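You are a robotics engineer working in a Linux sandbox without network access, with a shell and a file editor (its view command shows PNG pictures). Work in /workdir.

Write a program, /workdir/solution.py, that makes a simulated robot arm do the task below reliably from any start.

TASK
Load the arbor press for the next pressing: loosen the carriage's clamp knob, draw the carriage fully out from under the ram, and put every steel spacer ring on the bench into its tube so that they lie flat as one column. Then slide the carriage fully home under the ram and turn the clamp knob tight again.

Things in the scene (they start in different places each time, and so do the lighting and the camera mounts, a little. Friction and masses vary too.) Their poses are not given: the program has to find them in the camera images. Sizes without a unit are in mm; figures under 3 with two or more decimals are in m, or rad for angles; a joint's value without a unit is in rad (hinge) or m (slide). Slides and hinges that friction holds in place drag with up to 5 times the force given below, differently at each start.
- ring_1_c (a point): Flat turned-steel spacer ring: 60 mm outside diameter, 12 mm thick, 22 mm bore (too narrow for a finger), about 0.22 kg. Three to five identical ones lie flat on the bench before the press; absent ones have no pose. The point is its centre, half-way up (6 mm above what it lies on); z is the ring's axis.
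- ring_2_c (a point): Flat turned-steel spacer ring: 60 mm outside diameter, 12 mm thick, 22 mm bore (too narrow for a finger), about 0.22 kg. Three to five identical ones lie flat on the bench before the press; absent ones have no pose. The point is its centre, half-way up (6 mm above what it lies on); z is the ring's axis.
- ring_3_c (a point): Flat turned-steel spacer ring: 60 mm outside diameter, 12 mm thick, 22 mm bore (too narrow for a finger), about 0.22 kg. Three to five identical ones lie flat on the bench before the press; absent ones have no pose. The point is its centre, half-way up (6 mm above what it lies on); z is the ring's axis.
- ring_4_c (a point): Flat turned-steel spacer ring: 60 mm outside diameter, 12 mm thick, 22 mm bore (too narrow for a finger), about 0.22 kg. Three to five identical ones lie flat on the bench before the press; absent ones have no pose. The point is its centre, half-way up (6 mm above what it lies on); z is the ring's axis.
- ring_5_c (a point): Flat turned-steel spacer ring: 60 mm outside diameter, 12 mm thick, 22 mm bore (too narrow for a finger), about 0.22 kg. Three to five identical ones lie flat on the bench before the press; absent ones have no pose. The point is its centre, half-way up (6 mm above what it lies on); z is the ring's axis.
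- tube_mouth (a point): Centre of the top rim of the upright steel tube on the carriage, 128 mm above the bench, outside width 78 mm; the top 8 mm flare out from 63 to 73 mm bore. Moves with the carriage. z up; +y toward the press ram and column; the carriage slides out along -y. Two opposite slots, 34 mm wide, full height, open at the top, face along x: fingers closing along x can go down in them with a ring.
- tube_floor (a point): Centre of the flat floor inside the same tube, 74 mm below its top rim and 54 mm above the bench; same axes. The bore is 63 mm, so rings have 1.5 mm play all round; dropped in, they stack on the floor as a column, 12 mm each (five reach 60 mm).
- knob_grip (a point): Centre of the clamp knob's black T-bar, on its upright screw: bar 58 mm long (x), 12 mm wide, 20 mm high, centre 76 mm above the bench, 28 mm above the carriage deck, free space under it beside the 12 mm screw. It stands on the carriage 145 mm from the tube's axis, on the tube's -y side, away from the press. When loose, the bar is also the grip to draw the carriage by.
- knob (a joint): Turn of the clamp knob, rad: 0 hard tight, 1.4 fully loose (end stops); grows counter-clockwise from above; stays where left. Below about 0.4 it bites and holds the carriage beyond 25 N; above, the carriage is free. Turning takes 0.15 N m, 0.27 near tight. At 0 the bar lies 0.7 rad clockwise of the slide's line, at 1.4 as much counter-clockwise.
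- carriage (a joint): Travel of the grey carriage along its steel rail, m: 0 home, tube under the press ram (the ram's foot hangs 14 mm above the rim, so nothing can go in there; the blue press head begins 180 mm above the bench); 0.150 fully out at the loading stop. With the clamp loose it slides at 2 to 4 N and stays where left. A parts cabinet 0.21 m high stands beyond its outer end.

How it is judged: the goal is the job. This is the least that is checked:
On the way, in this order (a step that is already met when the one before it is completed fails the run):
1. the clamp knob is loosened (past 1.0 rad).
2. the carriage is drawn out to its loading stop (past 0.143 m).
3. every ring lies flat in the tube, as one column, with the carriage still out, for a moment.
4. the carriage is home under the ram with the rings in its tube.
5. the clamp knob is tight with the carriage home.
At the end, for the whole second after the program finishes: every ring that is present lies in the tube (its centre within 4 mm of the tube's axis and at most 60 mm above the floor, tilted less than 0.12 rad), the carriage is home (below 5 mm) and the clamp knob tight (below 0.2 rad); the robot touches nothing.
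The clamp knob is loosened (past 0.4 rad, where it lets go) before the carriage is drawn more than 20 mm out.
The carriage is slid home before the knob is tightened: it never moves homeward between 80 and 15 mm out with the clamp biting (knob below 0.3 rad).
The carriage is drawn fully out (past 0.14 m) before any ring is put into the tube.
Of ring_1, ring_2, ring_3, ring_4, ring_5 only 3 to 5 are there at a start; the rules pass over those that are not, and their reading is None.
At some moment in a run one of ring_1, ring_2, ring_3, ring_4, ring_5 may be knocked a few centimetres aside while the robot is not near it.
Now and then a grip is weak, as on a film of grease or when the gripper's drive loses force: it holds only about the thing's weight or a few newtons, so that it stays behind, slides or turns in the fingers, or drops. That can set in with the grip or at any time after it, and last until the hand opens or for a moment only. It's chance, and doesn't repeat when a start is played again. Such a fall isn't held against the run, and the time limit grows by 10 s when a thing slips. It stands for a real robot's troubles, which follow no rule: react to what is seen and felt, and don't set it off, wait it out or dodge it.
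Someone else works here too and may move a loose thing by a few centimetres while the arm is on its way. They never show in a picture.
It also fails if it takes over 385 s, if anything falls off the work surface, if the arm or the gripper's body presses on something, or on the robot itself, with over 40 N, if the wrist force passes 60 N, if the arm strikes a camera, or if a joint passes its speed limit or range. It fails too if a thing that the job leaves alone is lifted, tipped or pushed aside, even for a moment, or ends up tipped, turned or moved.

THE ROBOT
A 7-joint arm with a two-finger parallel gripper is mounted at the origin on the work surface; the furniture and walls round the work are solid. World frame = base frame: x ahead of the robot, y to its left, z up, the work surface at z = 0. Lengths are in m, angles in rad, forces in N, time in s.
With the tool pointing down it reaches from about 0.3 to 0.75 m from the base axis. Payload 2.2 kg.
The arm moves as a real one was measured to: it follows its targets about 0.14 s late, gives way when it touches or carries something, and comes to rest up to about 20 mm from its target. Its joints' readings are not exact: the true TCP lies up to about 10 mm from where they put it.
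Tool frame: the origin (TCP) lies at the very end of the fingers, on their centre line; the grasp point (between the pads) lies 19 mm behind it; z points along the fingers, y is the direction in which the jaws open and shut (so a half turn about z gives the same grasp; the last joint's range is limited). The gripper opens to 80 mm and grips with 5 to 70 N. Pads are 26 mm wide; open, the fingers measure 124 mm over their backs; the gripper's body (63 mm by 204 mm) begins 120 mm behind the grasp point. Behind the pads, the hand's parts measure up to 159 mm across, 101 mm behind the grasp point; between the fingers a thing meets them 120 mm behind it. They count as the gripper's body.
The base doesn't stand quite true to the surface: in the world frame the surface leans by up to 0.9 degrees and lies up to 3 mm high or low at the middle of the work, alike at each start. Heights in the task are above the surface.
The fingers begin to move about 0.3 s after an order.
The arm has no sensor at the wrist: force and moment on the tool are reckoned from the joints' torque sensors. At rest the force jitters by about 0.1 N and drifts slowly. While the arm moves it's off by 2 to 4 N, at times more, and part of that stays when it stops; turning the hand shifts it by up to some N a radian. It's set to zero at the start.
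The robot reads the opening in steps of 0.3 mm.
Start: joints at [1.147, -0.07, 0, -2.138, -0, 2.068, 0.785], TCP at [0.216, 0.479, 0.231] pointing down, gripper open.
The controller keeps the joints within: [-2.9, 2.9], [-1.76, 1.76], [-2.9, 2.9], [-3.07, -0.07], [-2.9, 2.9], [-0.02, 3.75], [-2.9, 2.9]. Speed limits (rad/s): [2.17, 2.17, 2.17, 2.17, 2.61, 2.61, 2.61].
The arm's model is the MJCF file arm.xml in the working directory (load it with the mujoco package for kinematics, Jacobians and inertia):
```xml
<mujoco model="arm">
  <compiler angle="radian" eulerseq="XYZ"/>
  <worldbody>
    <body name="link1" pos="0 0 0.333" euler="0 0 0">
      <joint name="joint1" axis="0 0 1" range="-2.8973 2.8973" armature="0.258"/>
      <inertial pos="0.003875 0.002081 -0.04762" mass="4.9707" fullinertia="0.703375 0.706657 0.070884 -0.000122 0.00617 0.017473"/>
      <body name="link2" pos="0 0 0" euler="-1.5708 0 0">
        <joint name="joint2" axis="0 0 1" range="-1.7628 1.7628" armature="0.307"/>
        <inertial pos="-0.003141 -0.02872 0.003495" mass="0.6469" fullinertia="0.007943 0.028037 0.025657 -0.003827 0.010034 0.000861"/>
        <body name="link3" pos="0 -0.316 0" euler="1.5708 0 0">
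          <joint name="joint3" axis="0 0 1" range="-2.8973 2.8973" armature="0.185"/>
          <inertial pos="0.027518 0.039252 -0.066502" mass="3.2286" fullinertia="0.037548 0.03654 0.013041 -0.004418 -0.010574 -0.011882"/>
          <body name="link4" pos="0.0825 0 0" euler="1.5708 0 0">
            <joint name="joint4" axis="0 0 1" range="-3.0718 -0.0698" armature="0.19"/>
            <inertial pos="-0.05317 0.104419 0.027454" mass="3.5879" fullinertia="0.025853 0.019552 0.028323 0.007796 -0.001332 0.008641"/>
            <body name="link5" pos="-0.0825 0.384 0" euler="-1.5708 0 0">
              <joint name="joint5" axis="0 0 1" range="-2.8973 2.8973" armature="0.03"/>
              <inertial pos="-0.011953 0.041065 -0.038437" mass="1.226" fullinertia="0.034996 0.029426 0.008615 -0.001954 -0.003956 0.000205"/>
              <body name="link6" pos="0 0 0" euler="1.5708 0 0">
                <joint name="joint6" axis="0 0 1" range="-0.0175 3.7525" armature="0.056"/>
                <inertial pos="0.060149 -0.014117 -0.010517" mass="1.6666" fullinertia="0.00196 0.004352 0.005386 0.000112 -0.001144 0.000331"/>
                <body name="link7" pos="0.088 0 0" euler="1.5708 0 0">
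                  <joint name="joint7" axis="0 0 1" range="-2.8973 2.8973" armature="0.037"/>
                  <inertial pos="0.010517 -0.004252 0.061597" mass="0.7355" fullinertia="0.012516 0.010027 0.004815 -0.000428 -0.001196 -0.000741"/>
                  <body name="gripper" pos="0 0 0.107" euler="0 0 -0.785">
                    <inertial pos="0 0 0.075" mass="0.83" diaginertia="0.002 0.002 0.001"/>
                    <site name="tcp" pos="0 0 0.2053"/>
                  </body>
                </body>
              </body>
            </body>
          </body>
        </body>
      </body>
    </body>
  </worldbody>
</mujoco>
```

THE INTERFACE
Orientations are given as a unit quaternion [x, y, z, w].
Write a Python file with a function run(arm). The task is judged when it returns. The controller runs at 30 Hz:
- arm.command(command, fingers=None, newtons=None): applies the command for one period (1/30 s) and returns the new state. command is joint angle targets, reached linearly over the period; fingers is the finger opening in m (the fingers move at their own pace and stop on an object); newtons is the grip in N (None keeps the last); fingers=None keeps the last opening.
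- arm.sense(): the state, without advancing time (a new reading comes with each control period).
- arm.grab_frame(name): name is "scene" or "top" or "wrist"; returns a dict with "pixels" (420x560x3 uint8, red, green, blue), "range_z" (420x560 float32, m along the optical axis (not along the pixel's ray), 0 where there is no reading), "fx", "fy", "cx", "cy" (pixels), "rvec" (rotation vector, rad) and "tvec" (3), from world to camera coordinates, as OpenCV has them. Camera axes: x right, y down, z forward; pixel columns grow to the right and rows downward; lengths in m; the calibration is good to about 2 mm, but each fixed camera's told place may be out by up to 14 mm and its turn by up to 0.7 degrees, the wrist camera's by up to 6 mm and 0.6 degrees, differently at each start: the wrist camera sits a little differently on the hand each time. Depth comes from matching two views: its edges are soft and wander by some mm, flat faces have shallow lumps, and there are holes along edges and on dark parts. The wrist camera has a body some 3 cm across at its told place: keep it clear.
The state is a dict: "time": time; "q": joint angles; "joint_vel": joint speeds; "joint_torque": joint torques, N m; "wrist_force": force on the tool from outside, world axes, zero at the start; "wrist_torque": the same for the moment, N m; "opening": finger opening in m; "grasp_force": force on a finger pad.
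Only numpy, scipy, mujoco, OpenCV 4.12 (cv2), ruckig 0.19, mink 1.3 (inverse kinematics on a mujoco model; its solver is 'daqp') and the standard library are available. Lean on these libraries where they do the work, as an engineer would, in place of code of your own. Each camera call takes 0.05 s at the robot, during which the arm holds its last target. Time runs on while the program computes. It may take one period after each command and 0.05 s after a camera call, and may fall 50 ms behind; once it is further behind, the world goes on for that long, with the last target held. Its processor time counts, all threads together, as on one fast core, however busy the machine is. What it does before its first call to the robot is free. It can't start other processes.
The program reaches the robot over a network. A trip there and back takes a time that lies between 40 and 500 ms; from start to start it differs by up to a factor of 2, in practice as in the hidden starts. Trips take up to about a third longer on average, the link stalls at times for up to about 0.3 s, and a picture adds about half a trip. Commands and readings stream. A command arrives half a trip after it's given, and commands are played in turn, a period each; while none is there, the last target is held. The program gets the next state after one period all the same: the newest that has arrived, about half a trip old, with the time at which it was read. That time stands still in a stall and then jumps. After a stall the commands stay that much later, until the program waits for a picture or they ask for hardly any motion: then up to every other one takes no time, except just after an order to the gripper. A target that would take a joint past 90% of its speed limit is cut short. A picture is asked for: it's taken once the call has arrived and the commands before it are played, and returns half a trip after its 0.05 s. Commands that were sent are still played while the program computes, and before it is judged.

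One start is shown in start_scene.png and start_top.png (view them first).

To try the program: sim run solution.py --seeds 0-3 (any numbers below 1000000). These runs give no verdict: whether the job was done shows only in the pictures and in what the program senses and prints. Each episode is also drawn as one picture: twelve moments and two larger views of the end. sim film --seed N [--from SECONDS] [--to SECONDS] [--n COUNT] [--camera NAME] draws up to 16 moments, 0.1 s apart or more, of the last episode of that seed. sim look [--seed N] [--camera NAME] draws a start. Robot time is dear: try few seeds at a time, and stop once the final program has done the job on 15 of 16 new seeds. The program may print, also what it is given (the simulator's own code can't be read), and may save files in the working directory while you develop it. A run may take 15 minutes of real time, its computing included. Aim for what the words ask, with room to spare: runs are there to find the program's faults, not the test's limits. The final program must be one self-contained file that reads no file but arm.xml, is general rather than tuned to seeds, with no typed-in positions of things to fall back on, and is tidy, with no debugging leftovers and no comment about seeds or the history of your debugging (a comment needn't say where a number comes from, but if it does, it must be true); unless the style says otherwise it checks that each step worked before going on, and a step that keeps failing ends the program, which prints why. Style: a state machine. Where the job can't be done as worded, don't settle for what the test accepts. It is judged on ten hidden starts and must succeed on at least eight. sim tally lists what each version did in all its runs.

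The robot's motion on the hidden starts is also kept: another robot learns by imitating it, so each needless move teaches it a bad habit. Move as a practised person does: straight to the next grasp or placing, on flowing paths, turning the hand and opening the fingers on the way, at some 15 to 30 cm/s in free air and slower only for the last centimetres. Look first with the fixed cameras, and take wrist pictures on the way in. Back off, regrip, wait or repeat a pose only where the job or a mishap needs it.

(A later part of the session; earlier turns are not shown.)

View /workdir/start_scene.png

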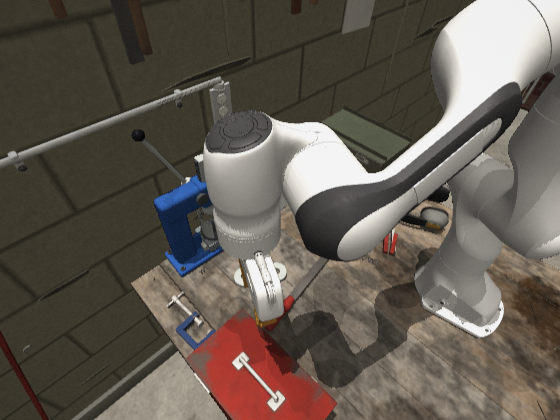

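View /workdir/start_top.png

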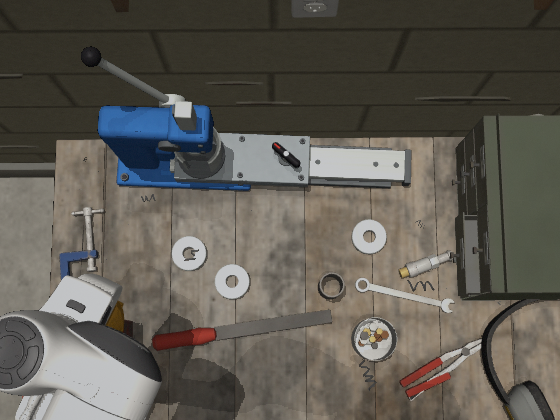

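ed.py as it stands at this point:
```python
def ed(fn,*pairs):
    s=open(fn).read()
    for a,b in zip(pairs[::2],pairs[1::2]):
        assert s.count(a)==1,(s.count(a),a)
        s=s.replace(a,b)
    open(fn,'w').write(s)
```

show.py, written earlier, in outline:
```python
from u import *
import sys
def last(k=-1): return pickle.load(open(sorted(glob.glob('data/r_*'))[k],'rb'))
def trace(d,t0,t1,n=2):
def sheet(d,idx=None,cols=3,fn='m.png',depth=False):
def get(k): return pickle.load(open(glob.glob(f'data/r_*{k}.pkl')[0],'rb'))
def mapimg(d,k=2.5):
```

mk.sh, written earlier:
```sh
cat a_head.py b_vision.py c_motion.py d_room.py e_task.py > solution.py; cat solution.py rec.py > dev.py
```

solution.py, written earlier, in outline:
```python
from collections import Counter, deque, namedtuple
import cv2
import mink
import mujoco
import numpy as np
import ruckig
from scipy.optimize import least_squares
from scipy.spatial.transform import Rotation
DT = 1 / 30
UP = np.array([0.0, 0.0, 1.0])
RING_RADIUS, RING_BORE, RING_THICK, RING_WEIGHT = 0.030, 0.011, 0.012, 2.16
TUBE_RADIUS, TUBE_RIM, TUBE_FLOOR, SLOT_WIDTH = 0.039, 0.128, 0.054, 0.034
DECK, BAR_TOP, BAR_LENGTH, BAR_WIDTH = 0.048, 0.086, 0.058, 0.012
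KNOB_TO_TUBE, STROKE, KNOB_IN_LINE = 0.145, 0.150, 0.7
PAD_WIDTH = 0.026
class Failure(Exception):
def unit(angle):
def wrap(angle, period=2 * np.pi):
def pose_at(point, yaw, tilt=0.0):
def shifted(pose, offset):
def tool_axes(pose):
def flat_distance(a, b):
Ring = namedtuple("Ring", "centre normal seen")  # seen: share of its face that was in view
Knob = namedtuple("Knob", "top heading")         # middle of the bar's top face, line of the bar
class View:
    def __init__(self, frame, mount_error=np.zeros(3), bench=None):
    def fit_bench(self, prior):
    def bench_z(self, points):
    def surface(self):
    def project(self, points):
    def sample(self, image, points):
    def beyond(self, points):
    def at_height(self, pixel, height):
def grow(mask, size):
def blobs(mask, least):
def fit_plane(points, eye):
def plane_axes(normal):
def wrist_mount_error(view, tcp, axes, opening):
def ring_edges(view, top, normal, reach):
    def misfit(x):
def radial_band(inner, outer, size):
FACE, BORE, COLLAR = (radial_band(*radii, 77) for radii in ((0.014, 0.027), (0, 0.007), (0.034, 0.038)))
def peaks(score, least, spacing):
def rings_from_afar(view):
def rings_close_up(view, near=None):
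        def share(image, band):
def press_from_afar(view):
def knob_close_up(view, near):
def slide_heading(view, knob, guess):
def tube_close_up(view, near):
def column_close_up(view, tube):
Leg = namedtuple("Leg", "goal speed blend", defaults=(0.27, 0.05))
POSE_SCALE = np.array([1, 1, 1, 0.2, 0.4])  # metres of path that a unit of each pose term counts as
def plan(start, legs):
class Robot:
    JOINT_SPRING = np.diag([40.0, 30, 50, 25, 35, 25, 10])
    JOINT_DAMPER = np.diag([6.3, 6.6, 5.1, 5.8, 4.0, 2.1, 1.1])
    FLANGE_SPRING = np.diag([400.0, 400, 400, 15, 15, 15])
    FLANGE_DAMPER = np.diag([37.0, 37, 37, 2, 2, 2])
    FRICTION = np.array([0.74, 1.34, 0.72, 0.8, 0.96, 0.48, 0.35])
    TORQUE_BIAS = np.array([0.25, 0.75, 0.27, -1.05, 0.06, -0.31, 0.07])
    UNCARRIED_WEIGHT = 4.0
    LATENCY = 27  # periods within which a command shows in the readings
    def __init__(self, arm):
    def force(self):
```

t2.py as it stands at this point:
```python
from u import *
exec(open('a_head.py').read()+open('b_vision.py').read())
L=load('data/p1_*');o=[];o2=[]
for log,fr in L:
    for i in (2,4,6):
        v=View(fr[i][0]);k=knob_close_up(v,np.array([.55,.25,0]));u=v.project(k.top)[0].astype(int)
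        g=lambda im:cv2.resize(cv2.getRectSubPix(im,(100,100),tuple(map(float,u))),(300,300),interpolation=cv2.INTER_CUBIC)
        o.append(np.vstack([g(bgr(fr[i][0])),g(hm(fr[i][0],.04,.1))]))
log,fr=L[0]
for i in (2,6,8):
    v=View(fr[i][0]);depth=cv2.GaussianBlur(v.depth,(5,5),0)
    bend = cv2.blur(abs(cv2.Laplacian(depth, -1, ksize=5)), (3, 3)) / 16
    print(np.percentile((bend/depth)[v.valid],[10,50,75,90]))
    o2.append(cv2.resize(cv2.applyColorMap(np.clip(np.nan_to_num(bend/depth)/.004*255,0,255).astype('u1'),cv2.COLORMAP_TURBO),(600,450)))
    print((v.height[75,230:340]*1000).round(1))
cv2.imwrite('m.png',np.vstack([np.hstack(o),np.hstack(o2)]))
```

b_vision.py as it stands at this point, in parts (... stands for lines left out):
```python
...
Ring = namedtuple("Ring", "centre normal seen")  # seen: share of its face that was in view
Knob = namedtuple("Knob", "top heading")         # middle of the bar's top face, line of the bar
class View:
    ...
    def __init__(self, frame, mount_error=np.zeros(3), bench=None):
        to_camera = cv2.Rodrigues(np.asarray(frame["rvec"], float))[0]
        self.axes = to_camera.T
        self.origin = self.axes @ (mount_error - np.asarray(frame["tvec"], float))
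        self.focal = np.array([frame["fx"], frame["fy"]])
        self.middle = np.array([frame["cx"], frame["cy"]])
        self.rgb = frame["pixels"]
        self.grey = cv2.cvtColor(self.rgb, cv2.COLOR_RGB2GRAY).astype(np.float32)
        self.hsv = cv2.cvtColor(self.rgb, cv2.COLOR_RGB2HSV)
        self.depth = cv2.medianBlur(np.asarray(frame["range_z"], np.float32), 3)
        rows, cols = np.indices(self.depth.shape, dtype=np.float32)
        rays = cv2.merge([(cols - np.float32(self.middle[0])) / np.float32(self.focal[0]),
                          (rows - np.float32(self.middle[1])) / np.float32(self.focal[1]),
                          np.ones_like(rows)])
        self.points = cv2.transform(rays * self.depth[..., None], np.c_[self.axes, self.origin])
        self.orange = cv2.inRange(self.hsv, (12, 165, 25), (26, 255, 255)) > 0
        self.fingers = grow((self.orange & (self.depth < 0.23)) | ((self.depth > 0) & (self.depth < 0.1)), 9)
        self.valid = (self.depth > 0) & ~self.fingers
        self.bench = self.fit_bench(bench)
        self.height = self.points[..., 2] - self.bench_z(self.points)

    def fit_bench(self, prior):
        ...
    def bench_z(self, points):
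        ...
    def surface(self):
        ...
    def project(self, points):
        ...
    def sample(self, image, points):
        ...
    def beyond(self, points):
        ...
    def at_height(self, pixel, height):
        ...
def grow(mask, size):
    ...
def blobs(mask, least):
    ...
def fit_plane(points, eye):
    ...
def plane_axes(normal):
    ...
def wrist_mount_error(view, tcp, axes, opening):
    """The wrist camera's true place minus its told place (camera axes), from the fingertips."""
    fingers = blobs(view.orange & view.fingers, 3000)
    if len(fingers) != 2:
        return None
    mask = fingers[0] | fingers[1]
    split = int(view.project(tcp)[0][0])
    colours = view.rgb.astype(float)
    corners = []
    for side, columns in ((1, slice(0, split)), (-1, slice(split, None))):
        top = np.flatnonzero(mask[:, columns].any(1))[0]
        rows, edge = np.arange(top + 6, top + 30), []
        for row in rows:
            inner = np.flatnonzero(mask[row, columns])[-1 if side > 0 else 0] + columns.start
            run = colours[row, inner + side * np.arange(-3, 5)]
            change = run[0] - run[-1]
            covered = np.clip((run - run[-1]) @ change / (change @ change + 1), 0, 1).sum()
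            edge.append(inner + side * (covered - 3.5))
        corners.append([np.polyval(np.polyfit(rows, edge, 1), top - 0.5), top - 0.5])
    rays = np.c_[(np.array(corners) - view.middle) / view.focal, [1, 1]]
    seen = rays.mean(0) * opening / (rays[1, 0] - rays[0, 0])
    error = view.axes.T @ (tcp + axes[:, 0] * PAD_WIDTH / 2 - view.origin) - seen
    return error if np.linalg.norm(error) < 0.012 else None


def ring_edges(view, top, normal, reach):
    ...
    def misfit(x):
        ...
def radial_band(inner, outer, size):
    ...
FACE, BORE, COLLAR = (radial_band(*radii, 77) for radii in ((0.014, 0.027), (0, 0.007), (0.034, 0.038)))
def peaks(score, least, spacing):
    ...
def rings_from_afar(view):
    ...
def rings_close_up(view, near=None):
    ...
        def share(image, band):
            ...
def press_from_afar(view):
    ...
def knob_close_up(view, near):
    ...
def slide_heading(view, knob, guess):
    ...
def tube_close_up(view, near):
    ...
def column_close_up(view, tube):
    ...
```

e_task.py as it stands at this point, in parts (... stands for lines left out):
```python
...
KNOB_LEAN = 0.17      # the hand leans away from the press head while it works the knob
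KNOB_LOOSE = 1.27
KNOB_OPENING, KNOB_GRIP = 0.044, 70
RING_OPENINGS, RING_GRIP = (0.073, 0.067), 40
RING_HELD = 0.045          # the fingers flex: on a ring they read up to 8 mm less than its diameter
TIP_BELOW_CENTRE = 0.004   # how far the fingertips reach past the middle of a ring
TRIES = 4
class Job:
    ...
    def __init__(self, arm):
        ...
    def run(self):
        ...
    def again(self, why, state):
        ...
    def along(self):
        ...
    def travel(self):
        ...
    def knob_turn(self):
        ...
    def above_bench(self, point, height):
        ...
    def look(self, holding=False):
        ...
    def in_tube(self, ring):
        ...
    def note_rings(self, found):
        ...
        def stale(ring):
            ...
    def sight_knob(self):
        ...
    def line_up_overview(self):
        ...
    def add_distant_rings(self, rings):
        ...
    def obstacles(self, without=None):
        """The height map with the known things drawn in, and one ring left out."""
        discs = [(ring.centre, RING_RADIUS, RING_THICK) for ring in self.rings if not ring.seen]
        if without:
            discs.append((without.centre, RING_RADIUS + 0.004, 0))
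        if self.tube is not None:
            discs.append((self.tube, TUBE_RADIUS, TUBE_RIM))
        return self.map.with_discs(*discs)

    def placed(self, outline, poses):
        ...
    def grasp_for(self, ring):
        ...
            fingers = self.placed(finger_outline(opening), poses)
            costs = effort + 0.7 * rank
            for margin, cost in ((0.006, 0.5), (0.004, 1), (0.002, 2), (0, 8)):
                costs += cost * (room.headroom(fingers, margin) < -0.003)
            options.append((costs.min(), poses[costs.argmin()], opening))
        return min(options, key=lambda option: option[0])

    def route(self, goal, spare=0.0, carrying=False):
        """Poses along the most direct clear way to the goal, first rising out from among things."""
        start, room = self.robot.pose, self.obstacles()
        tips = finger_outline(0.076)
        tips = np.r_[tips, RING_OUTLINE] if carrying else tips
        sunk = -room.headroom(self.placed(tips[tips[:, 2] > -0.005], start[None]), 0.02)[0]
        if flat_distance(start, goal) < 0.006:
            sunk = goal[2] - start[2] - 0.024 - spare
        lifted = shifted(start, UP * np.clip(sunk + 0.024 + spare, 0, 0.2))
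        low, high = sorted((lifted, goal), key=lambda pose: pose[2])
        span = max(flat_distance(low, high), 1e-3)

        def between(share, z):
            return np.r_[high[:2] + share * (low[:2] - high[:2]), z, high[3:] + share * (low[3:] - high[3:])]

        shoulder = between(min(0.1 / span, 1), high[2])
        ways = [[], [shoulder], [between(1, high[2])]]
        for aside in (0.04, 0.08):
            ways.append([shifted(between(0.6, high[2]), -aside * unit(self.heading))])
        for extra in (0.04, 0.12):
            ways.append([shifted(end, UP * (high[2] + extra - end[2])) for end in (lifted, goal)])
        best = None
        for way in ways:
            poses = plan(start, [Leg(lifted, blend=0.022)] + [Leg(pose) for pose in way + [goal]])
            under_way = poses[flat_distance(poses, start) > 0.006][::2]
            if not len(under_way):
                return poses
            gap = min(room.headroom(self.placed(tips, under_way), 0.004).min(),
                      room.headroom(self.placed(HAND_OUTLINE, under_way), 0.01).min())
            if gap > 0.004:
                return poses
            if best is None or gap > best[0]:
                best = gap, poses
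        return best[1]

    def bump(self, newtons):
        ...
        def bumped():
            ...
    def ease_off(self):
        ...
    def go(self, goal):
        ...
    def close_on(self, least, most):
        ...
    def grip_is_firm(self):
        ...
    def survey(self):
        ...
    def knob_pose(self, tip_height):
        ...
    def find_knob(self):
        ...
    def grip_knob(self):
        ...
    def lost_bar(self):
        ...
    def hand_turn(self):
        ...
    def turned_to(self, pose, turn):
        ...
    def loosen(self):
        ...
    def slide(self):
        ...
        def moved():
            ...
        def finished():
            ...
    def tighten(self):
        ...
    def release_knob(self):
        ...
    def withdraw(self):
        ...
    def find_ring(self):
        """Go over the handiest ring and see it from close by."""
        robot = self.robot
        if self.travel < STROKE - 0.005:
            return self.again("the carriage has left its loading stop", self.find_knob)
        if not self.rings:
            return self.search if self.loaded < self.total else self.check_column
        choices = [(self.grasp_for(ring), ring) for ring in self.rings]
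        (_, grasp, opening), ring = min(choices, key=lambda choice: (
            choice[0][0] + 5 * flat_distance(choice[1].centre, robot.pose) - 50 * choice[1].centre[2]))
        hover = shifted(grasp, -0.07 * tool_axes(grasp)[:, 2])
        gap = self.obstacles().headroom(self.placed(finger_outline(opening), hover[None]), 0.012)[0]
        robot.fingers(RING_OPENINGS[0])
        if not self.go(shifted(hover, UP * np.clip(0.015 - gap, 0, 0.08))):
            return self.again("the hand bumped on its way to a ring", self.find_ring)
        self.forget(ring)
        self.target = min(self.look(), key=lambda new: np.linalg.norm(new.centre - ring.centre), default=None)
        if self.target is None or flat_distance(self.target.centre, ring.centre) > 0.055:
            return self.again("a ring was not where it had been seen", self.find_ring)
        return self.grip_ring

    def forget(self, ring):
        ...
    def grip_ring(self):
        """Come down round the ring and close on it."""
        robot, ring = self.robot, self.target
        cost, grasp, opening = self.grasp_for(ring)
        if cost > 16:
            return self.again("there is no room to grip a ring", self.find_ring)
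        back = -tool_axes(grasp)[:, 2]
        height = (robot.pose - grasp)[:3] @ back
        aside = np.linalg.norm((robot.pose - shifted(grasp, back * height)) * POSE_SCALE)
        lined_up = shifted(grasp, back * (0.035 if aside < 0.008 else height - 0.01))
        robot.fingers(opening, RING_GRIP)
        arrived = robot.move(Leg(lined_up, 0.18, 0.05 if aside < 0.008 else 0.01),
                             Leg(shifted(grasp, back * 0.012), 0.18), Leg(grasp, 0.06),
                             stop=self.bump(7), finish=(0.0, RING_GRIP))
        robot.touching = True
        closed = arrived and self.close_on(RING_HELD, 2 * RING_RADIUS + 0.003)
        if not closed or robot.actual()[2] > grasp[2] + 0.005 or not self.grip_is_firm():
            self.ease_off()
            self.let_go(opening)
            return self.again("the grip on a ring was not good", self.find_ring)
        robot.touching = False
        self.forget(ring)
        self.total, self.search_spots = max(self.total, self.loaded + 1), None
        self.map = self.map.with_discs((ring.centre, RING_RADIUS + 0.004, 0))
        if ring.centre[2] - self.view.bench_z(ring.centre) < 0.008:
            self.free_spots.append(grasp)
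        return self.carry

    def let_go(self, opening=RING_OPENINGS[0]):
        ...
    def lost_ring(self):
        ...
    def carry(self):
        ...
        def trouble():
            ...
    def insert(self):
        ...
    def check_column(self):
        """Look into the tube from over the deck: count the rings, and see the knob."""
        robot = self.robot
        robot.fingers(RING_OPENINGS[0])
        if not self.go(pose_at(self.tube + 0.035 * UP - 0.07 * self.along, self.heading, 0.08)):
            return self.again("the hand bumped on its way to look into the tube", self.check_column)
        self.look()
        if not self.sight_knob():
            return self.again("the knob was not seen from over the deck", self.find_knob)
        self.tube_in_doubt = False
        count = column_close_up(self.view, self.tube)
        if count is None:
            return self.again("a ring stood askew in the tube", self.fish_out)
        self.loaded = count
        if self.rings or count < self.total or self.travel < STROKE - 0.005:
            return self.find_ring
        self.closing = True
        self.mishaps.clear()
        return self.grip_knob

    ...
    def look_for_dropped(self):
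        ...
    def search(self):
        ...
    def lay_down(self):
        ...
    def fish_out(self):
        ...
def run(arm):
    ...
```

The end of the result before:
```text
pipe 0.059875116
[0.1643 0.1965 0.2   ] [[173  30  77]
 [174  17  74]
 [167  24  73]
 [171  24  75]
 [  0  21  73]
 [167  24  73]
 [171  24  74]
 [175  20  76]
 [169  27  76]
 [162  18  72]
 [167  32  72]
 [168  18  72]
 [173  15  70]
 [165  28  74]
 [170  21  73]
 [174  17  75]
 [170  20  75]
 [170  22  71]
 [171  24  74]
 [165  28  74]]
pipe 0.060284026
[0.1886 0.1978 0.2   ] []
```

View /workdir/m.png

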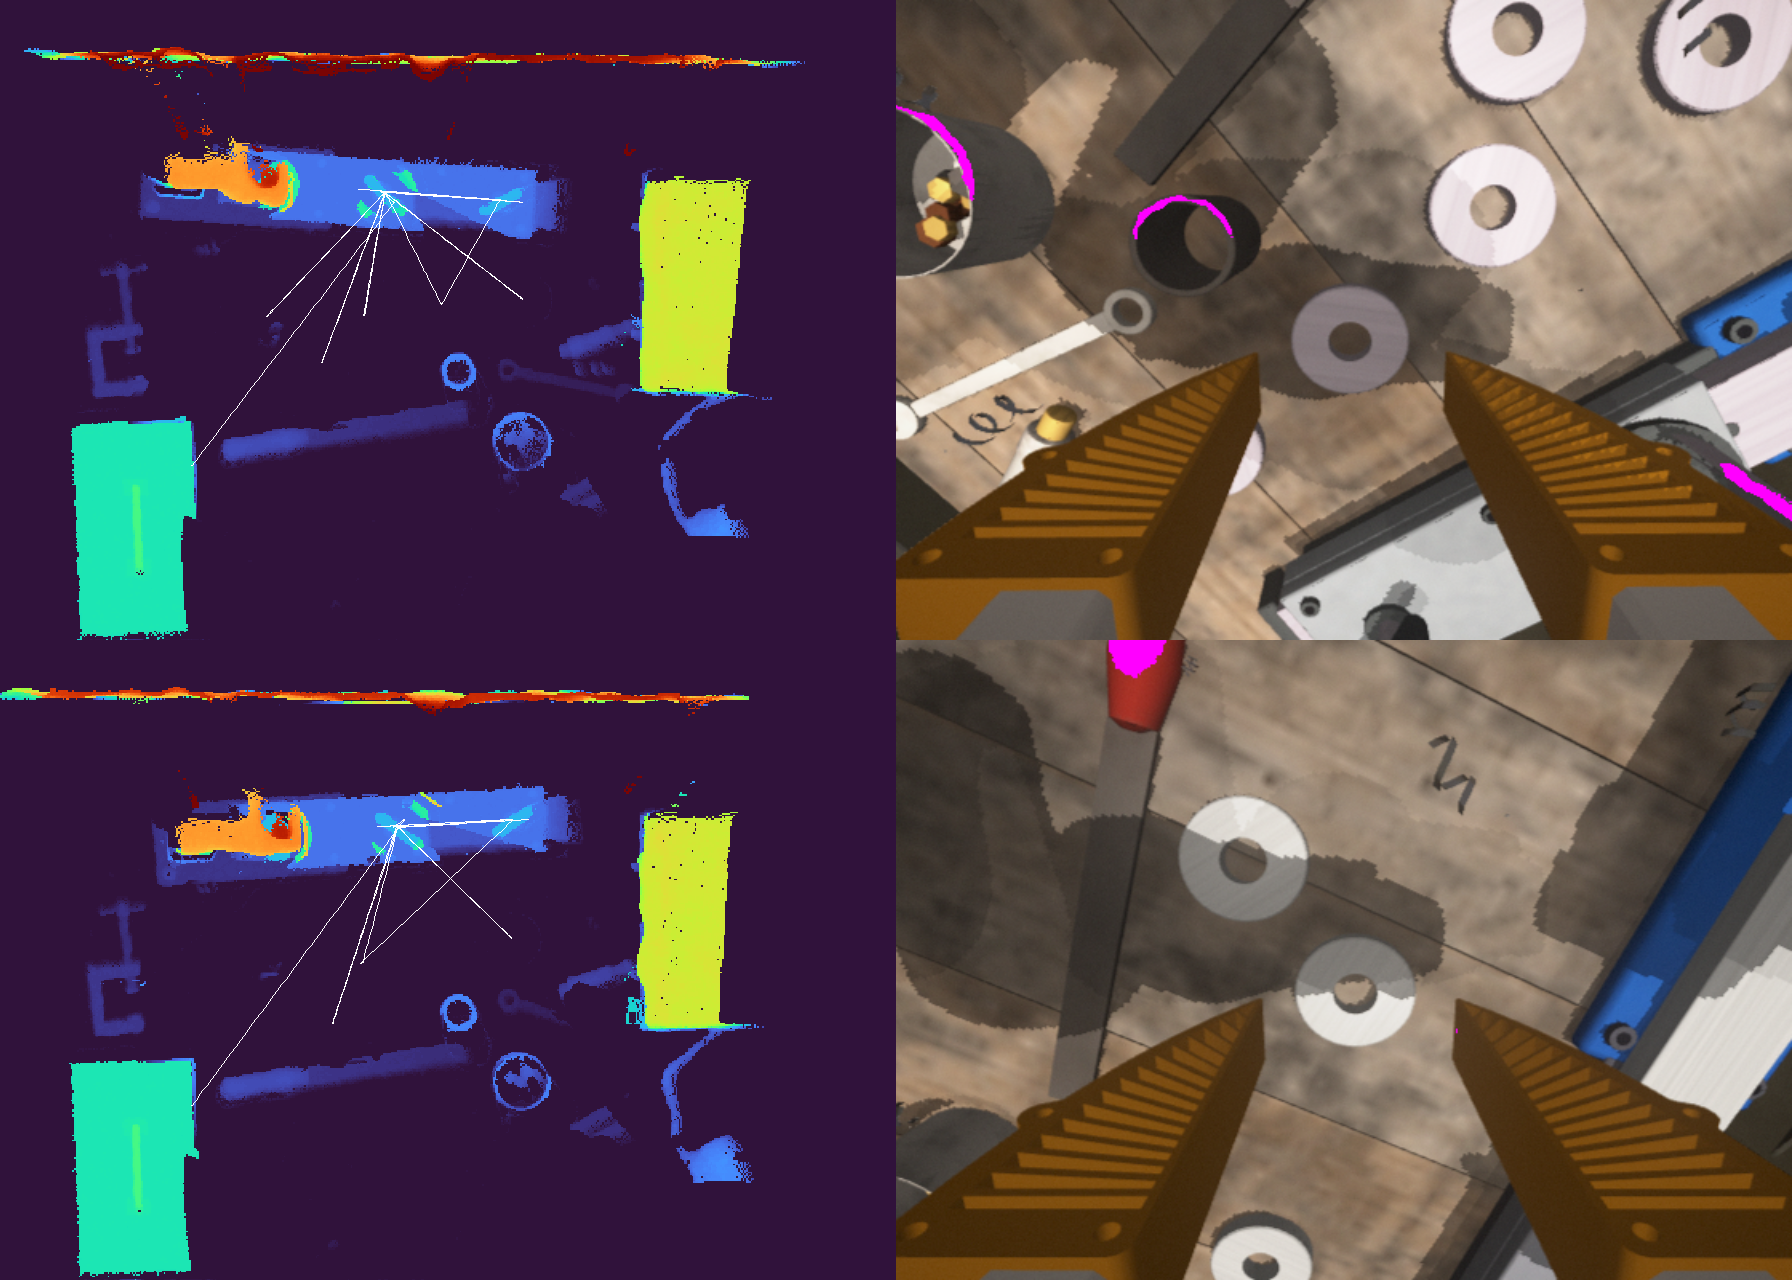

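```bash
cd /workdir; python - <<'E'
from ed import ed
ed('b_vision.py','''        self.orange = cv2.inRange(self.hsv, (12, 165, 25), (26, 255, 255)) > 0
        self.fingers = grow((self.orange & (self.depth < 0.23)) | ((self.depth > 0) & (self.depth < 0.1)), 9)
''','''        orange = cv2.inRange(self.hsv, (12, 165, 20), (26, 255, 255)) > 0
        self.finger_masks = blobs(orange & (self.depth < 0.3), 3000)
        hand = ((self.depth > 0) & (self.depth < 0.15) & (rows > 0.8 * len(rows))).astype(np.uint8)
        for finger in self.finger_masks:
            cv2.fillConvexPoly(hand, cv2.convexHull(cv2.findNonZero(finger.astype(np.uint8))), 1)
        self.fingers = grow(hand, 9)
''','''    fingers = blobs(view.orange & view.fingers, 3000)
    if len(fingers) != 2:
        return None
    mask = fingers[0] | fingers[1]
''','''    if len(view.finger_masks) != 2:
        return None
    mask = np.any(view.finger_masks, axis=0)
''',"blobs(orange & (self.depth < 0.3), 3000)","blobs(orange, 3000)")
ed('e_task.py','''        if self.tube is not None:
            discs.append((self.tube, TUBE_RADIUS, TUBE_RIM))
''','''        if self.tube is not None:
            discs += [(self.tube, TUBE_RADIUS, TUBE_RIM), (self.knob.top, BAR_LENGTH / 2, BAR_TOP)]
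''',
'''        hover = shifted(grasp, -0.07 * tool_axes(grasp)[:, 2])
        gap = self.obstacles().headroom(self.placed(finger_outline(opening), hover[None]), 0.012)[0]
        robot.fingers(RING_OPENINGS[0])
        if not self.go(shifted(hover, UP * np.clip(0.015 - gap, 0, 0.08))):
''','''        robot.fingers(RING_OPENINGS[0])
        if not self.go(self.over(grasp, 0.07)):
''',"(_, grasp, opening), ring = min","(_, grasp, _), ring = min",
"ring.centre) > 0.055:","ring.centre) > 0.075:",
'''    def route(self''','''    def over(self, grasp, distance, *others):
        """The pose that far back from a grasp, raised if the fingers would be among things on the way to it."""
        poses = np.array([shifted(grasp, -distance * tool_axes(grasp)[:, 2]), *others])
        poses = np.linspace(poses[0], poses[-1], 8)
        poses[:, 2] = poses[0, 2]
        gap = self.obstacles().headroom(self.placed(finger_outline(RING_OPENINGS[0]), poses), 0.008).min()
        return shifted(poses[0], UP * np.clip(0.012 - gap, 0, 0.1))

    def route(self''',
'''        height = (robot.pose - grasp)[:3] @ back
        aside = np.linalg.norm((robot.pose - shifted(grasp, back * height)) * POSE_SCALE)
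        lined_up = shifted(grasp, back * (0.035 if aside < 0.008 else height - 0.01))
        robot.fingers(opening, RING_GRIP)
        arrived = robot.move(Leg(lined_up, 0.18, 0.05 if aside < 0.008 else 0.01),
                             Leg(shifted(grasp, back * 0.012), 0.18), Leg(grasp, 0.06),
                             stop=self.bump(7), finish=(0.0, RING_GRIP))
''','''        height = (robot.pose - grasp)[:3] @ back
        legs = [Leg(shifted(grasp, back * 0.04), 0.2)]
        if np.linalg.norm((robot.pose - shifted(grasp, back * height)) * POSE_SCALE) > 0.005:
            lined_up = self.over(grasp, 0.04, robot.pose)
            rise = max(lined_up[2] - robot.pose[2], 0)
            legs = [Leg(shifted(robot.pose, rise * UP), 0.2, 0.005), Leg(lined_up, 0.24, 0.008)]
        robot.fingers(opening, RING_GRIP)
        arrived = robot.move(*legs, Leg(shifted(grasp, back * 0.012), 0.2), Leg(grasp, 0.06),
                             stop=self.bump(8), finish=(0.0, RING_GRIP))
''')
ed('e_task.py','''    def over(self, grasp, distance, *others):
        """The pose that far back from a grasp, raised if the fingers would be among things on the way to it."""
        poses = np.array([shifted(grasp, -distance * tool_axes(grasp)[:, 2]), *others])
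        poses = np.linspace(poses[0], poses[-1], 8)
        poses[:, 2] = poses[0, 2]
''','''    def over(self, grasp, distance, coming_from=None):
        """The pose that far back from a grasp, raised until the fingers are above things there and on the way."""
        pose = shifted(grasp, -distance * tool_axes(grasp)[:, 2])
        poses = np.linspace(pose, pose if coming_from is None else coming_from, 8)
        poses[:, 2] = pose[2]
''',"return shifted(poses[0], UP * np.clip(0.012","return shifted(pose, UP * np.clip(0.012")
E
sh mk.sh; cat > t4.py <<'E'
from show import *
from solution import *
import time
cv2.setNumThreads(1);o=[]
for fn in sorted(glob.glob('data/r_*'))[-10:]:
    d=pickle.load(open(fn,'rb'));H=np.zeros((400,560),'f4');b=None;n=[];tt=[]
    for f,s,nm,i,name,tube,me in d['fr'][1:]:
        if nm!='wrist':continue
        t=time.time();v=View(f,np.median(me,0) if len(me) else np.zeros(3),b);b=v.bench
        if name=='carry':continue
        m=HeightMap();m.note(*v.surface());n.append(len(rings_close_up(v)));tt.append(time.time()-t);H=np.maximum(H,m.heights)
        if len(me)<3 and s['opening']>.07:print('   ',wrist_mount_error(View(f),*fk(s['q']),s['opening'])*1000)
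    print(fn,n,round(np.mean(tt),3));o.append(cv2.applyColorMap(np.clip(H[340:100:-1,470:150:-1]/.25*255,0,255).astype('u1'),cv2.COLORMAP_TURBO))
cv2.imwrite('m.png',cv2.resize(np.vstack([np.hstack(o[i:i+4]) for i in (0,3,6)]),None,fx=1.4,fy=1.4,interpolation=0))
E
python t4.py
```

View /workdir/m.png

```text
    [ 4.7334 -2.0001 -0.6813]
    [ 4.7076 -1.9073  0.5111]
    [ 4.6785 -1.9269 -0.2885]
data/r_1799219915766015103.pkl [2, 2, 2, 4, 1, 2, 2, 1, 1, 1] 0.072
    [-1.0968 -2.5222  0.3518]
    [-0.9635 -2.7917  0.8958]
    [-1.1372 -2.7619  0.5619]
data/r_1799219930268640136.pkl [2, 4, 2, 2, 2, 4, 4, 4, 2, 2, 1, 1, 0] 0.087
    [0.4402 0.0213 2.1574]
    [0.5107 0.6905 3.1026]
    [0.6992 0.5947 2.2264]
data/r_1799219933763068206.pkl [2, 5, 2, 5, 3, 2, 1, 1, 1, 1] 0.081
    [-0.6894 -3.0134 -1.7662]
    [-0.6955 -3.0324 -2.0314]
    [-1.0115 -2.9914 -1.5809]
data/r_1799219948217369714.pkl [3, 4, 2, 2, 2, 3, 2, 4, 2, 2, 1, 2, 2, 1, 1] 0.087
    [-1.3853 -0.4289  4.0789]
    [-1.4272 -0.7396  3.7419]
    [-1.2036 -0.4631  3.8629]
data/r_1799220154928248225.pkl [1, 2, 1, 3, 3, 1, 1, 1, 1, 0] 0.07
    [ 2.064  -0.0501  0.9145]
    [ 2.0665 -0.1055  0.1915]
    [1.9737 0.2686 1.4102]
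data/r_1799220163314439904.pkl [2, 2, 1, 4, 2, 2, 1, 1, 0] 0.066
    [ 0.4258  3.0178 -4.0115]
    [ 0.6566  2.9718 -4.7837]
    [ 0.6793  3.0137 -5.1105]
data/r_1799220164209541314.pkl [2, 3, 2, 3, 4, 2, 1, 1, 1, 1] 0.078
    [-1.2265  5.6146 -0.999 ]
    [-1.3441  5.6152 -0.7332]
    [-1.1814  5.6057 -1.3285]
data/r_1799220169702235753.pkl [2, 3, 2, 4, 4, 2, 2, 1, 1, 1] 0.074
    [ 2.2396 -0.9919  0.7089]
    [ 2.1929 -0.991   0.4915]
    [ 2.3195 -0.9567  0.6706]
data/r_1799220208477316627.pkl [1, 1, 2, 4, 2, 2, 1, 1, 0] 0.073
    [-1.9891  0.9657  2.5749]
Traceback (most recent call last):
  File "/workdir/t4.py", line 12, in <module>
    if len(me)<3 and s['opening']>.07:print('   ',wrist_mount_error(View(f),*fk(s['q']),s['opening'])*1000)
                                                  ~~~~~~~~~~~~~~~~~~~~~~~~~~~~~~~~~~~~~~~~~~~~~~~~~~~^~~~~
TypeError: unsupported operand type(s) for *: 'NoneType' and 'int'
```

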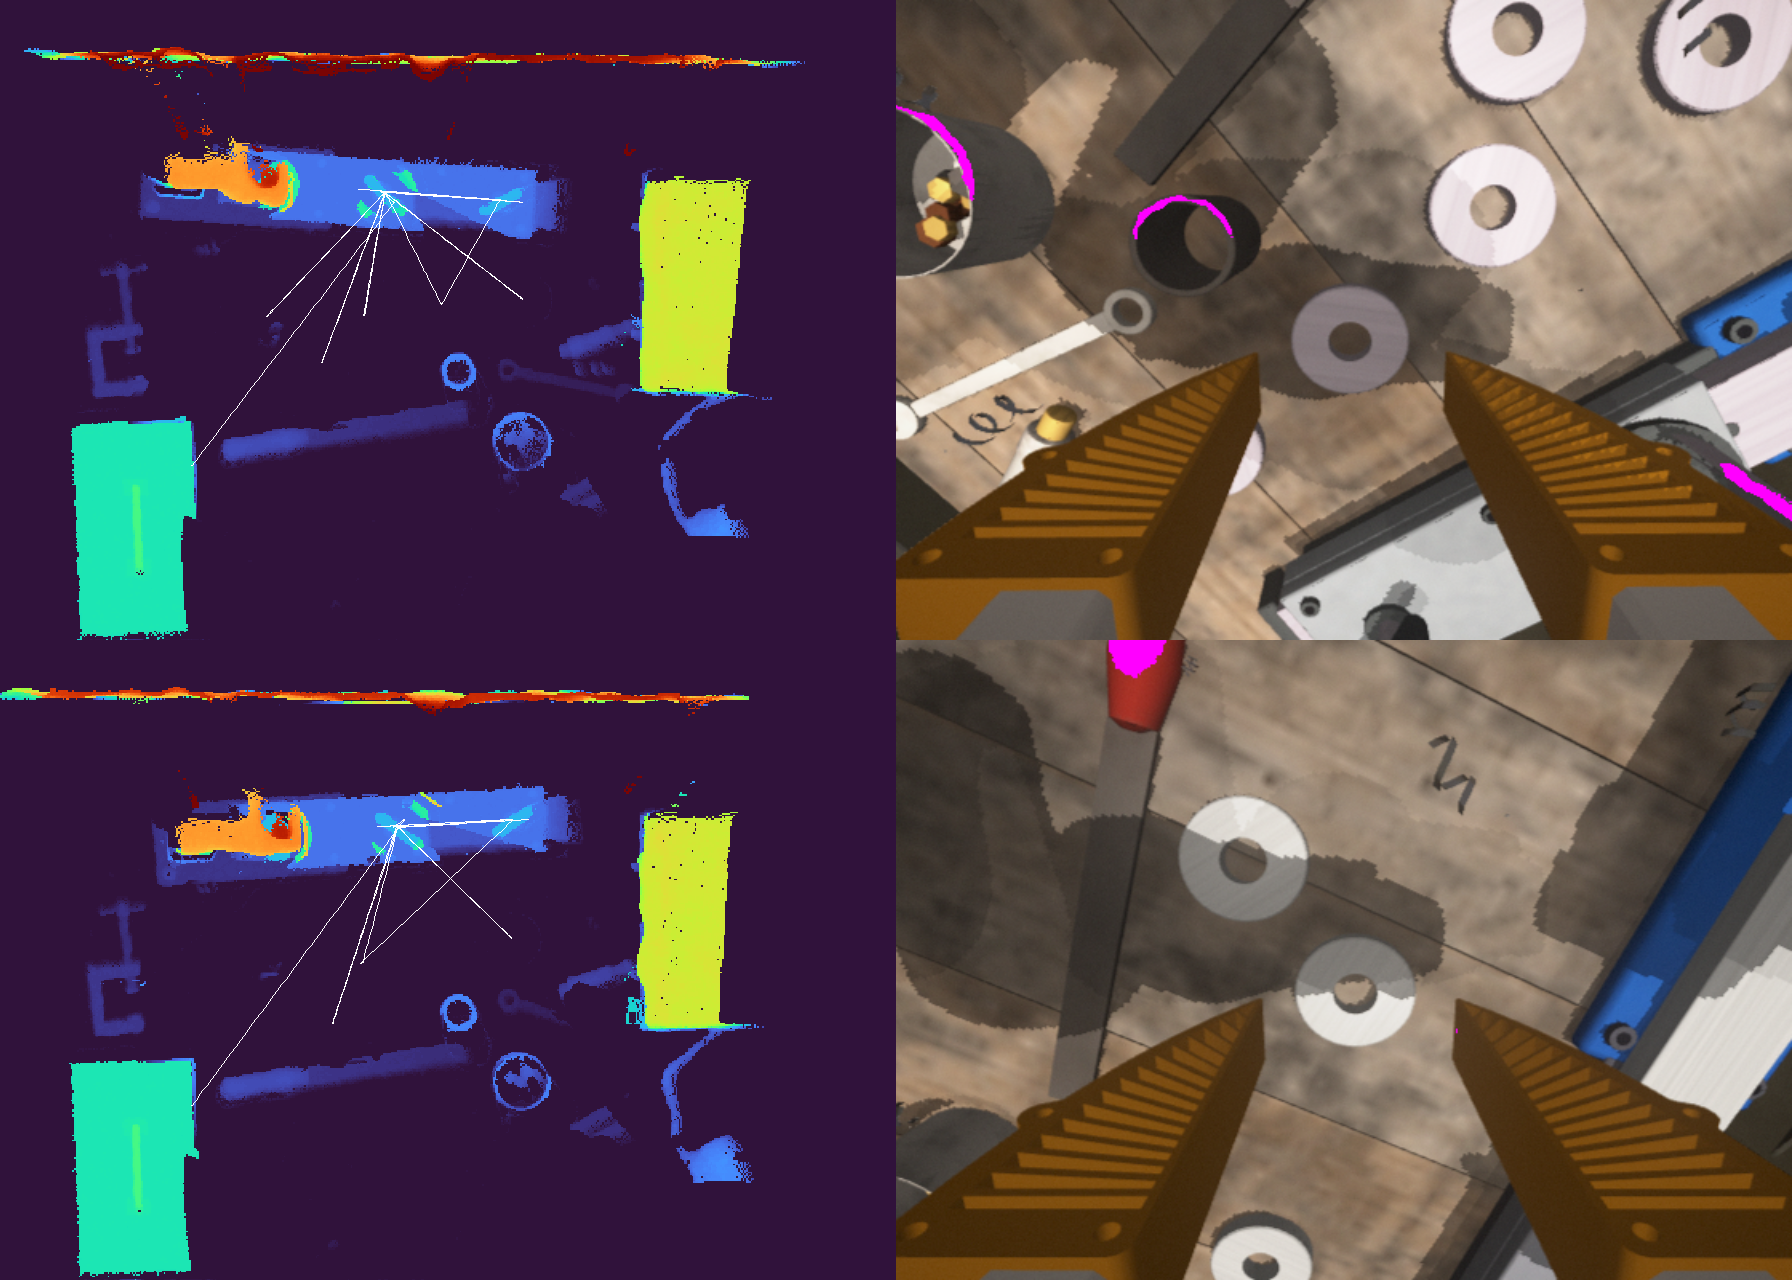

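```bash
cd /workdir; python -c "
from show import *
from solution import *
d=get('594719');o=[]
for i in (1,2,3):
  f=d['fr'][i][0];v=View(f);im=bgr(f);im[cv2.inRange(v.hsv,(12,165,20),(26,255,255))>0]=(255,0,255);o.append(np.vstack([bgr(f),im]));print(len(v.finger_masks))
for fn in sorted(glob.glob('data/r_*')):
  d=pickle.load(open(fn,'rb'));A=[];B=[]
  for x in d['fr'][1:4]:
    v=View(x[0]);m=cv2.erode(((v.depth>.1)&(v.depth<.17)).astype('u1'),np.ones((9,9)))>0;m[:250]=0;m[340:]=0;A.append(v.hsv[m&(v.hsv[...,1]>100)])
    B.append(v.hsv[(v.depth>.25)&~grow(v.depth<.25,9)&(v.hsv[...,0]>=10)&(v.hsv[...,0]<30)])
  print(np.percentile(np.vstack(A),[1,50,99],axis=0).T.ravel(),np.percentile(np.vstack(B)[:,1],[50,99,99.9]))
cv2.imwrite('m.png',np.hstack(o))"
```

View /workdir/m.png

```text
2
2
2
[ 15.  16.  17. 183. 216. 229. 100. 122. 159.] [ 84. 105. 112.]
[ 15.  16.  17. 183. 216. 229. 100. 122. 158.] [ 84. 105. 112.]
[ 16.  17.  18. 202. 216. 228.  85. 108. 213.] [ 65.  87. 118.]
[ 16.  17.  20. 202. 213. 224. 100. 117. 241.] [ 68.  89. 100.]
[ 16.  17.  20. 202. 223. 235.  58. 145. 238.] [ 73.     98.    126.307]
[ 16.  17.  19. 203. 224. 244.  58. 101. 212.] [ 66.  93. 113.]
[ 15.  17.  18. 201. 217. 237.  68.  91. 170.] [ 68.  93. 102.]
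[ 15.    17.    19.   176.   216.   233.83  63.   110.   233.  ] [ 71.  96. 108.]
[ 15.  17.  18. 200. 220. 234.  69. 105. 193.] [ 79. 101. 109.]
[ 15.  16.  19. 206. 224. 238.  72. 126. 244.] [ 90. 113. 120.]
[ 15.  17.  19. 151. 213. 232.  66. 110. 229.] [ 70.  97. 121.]
```

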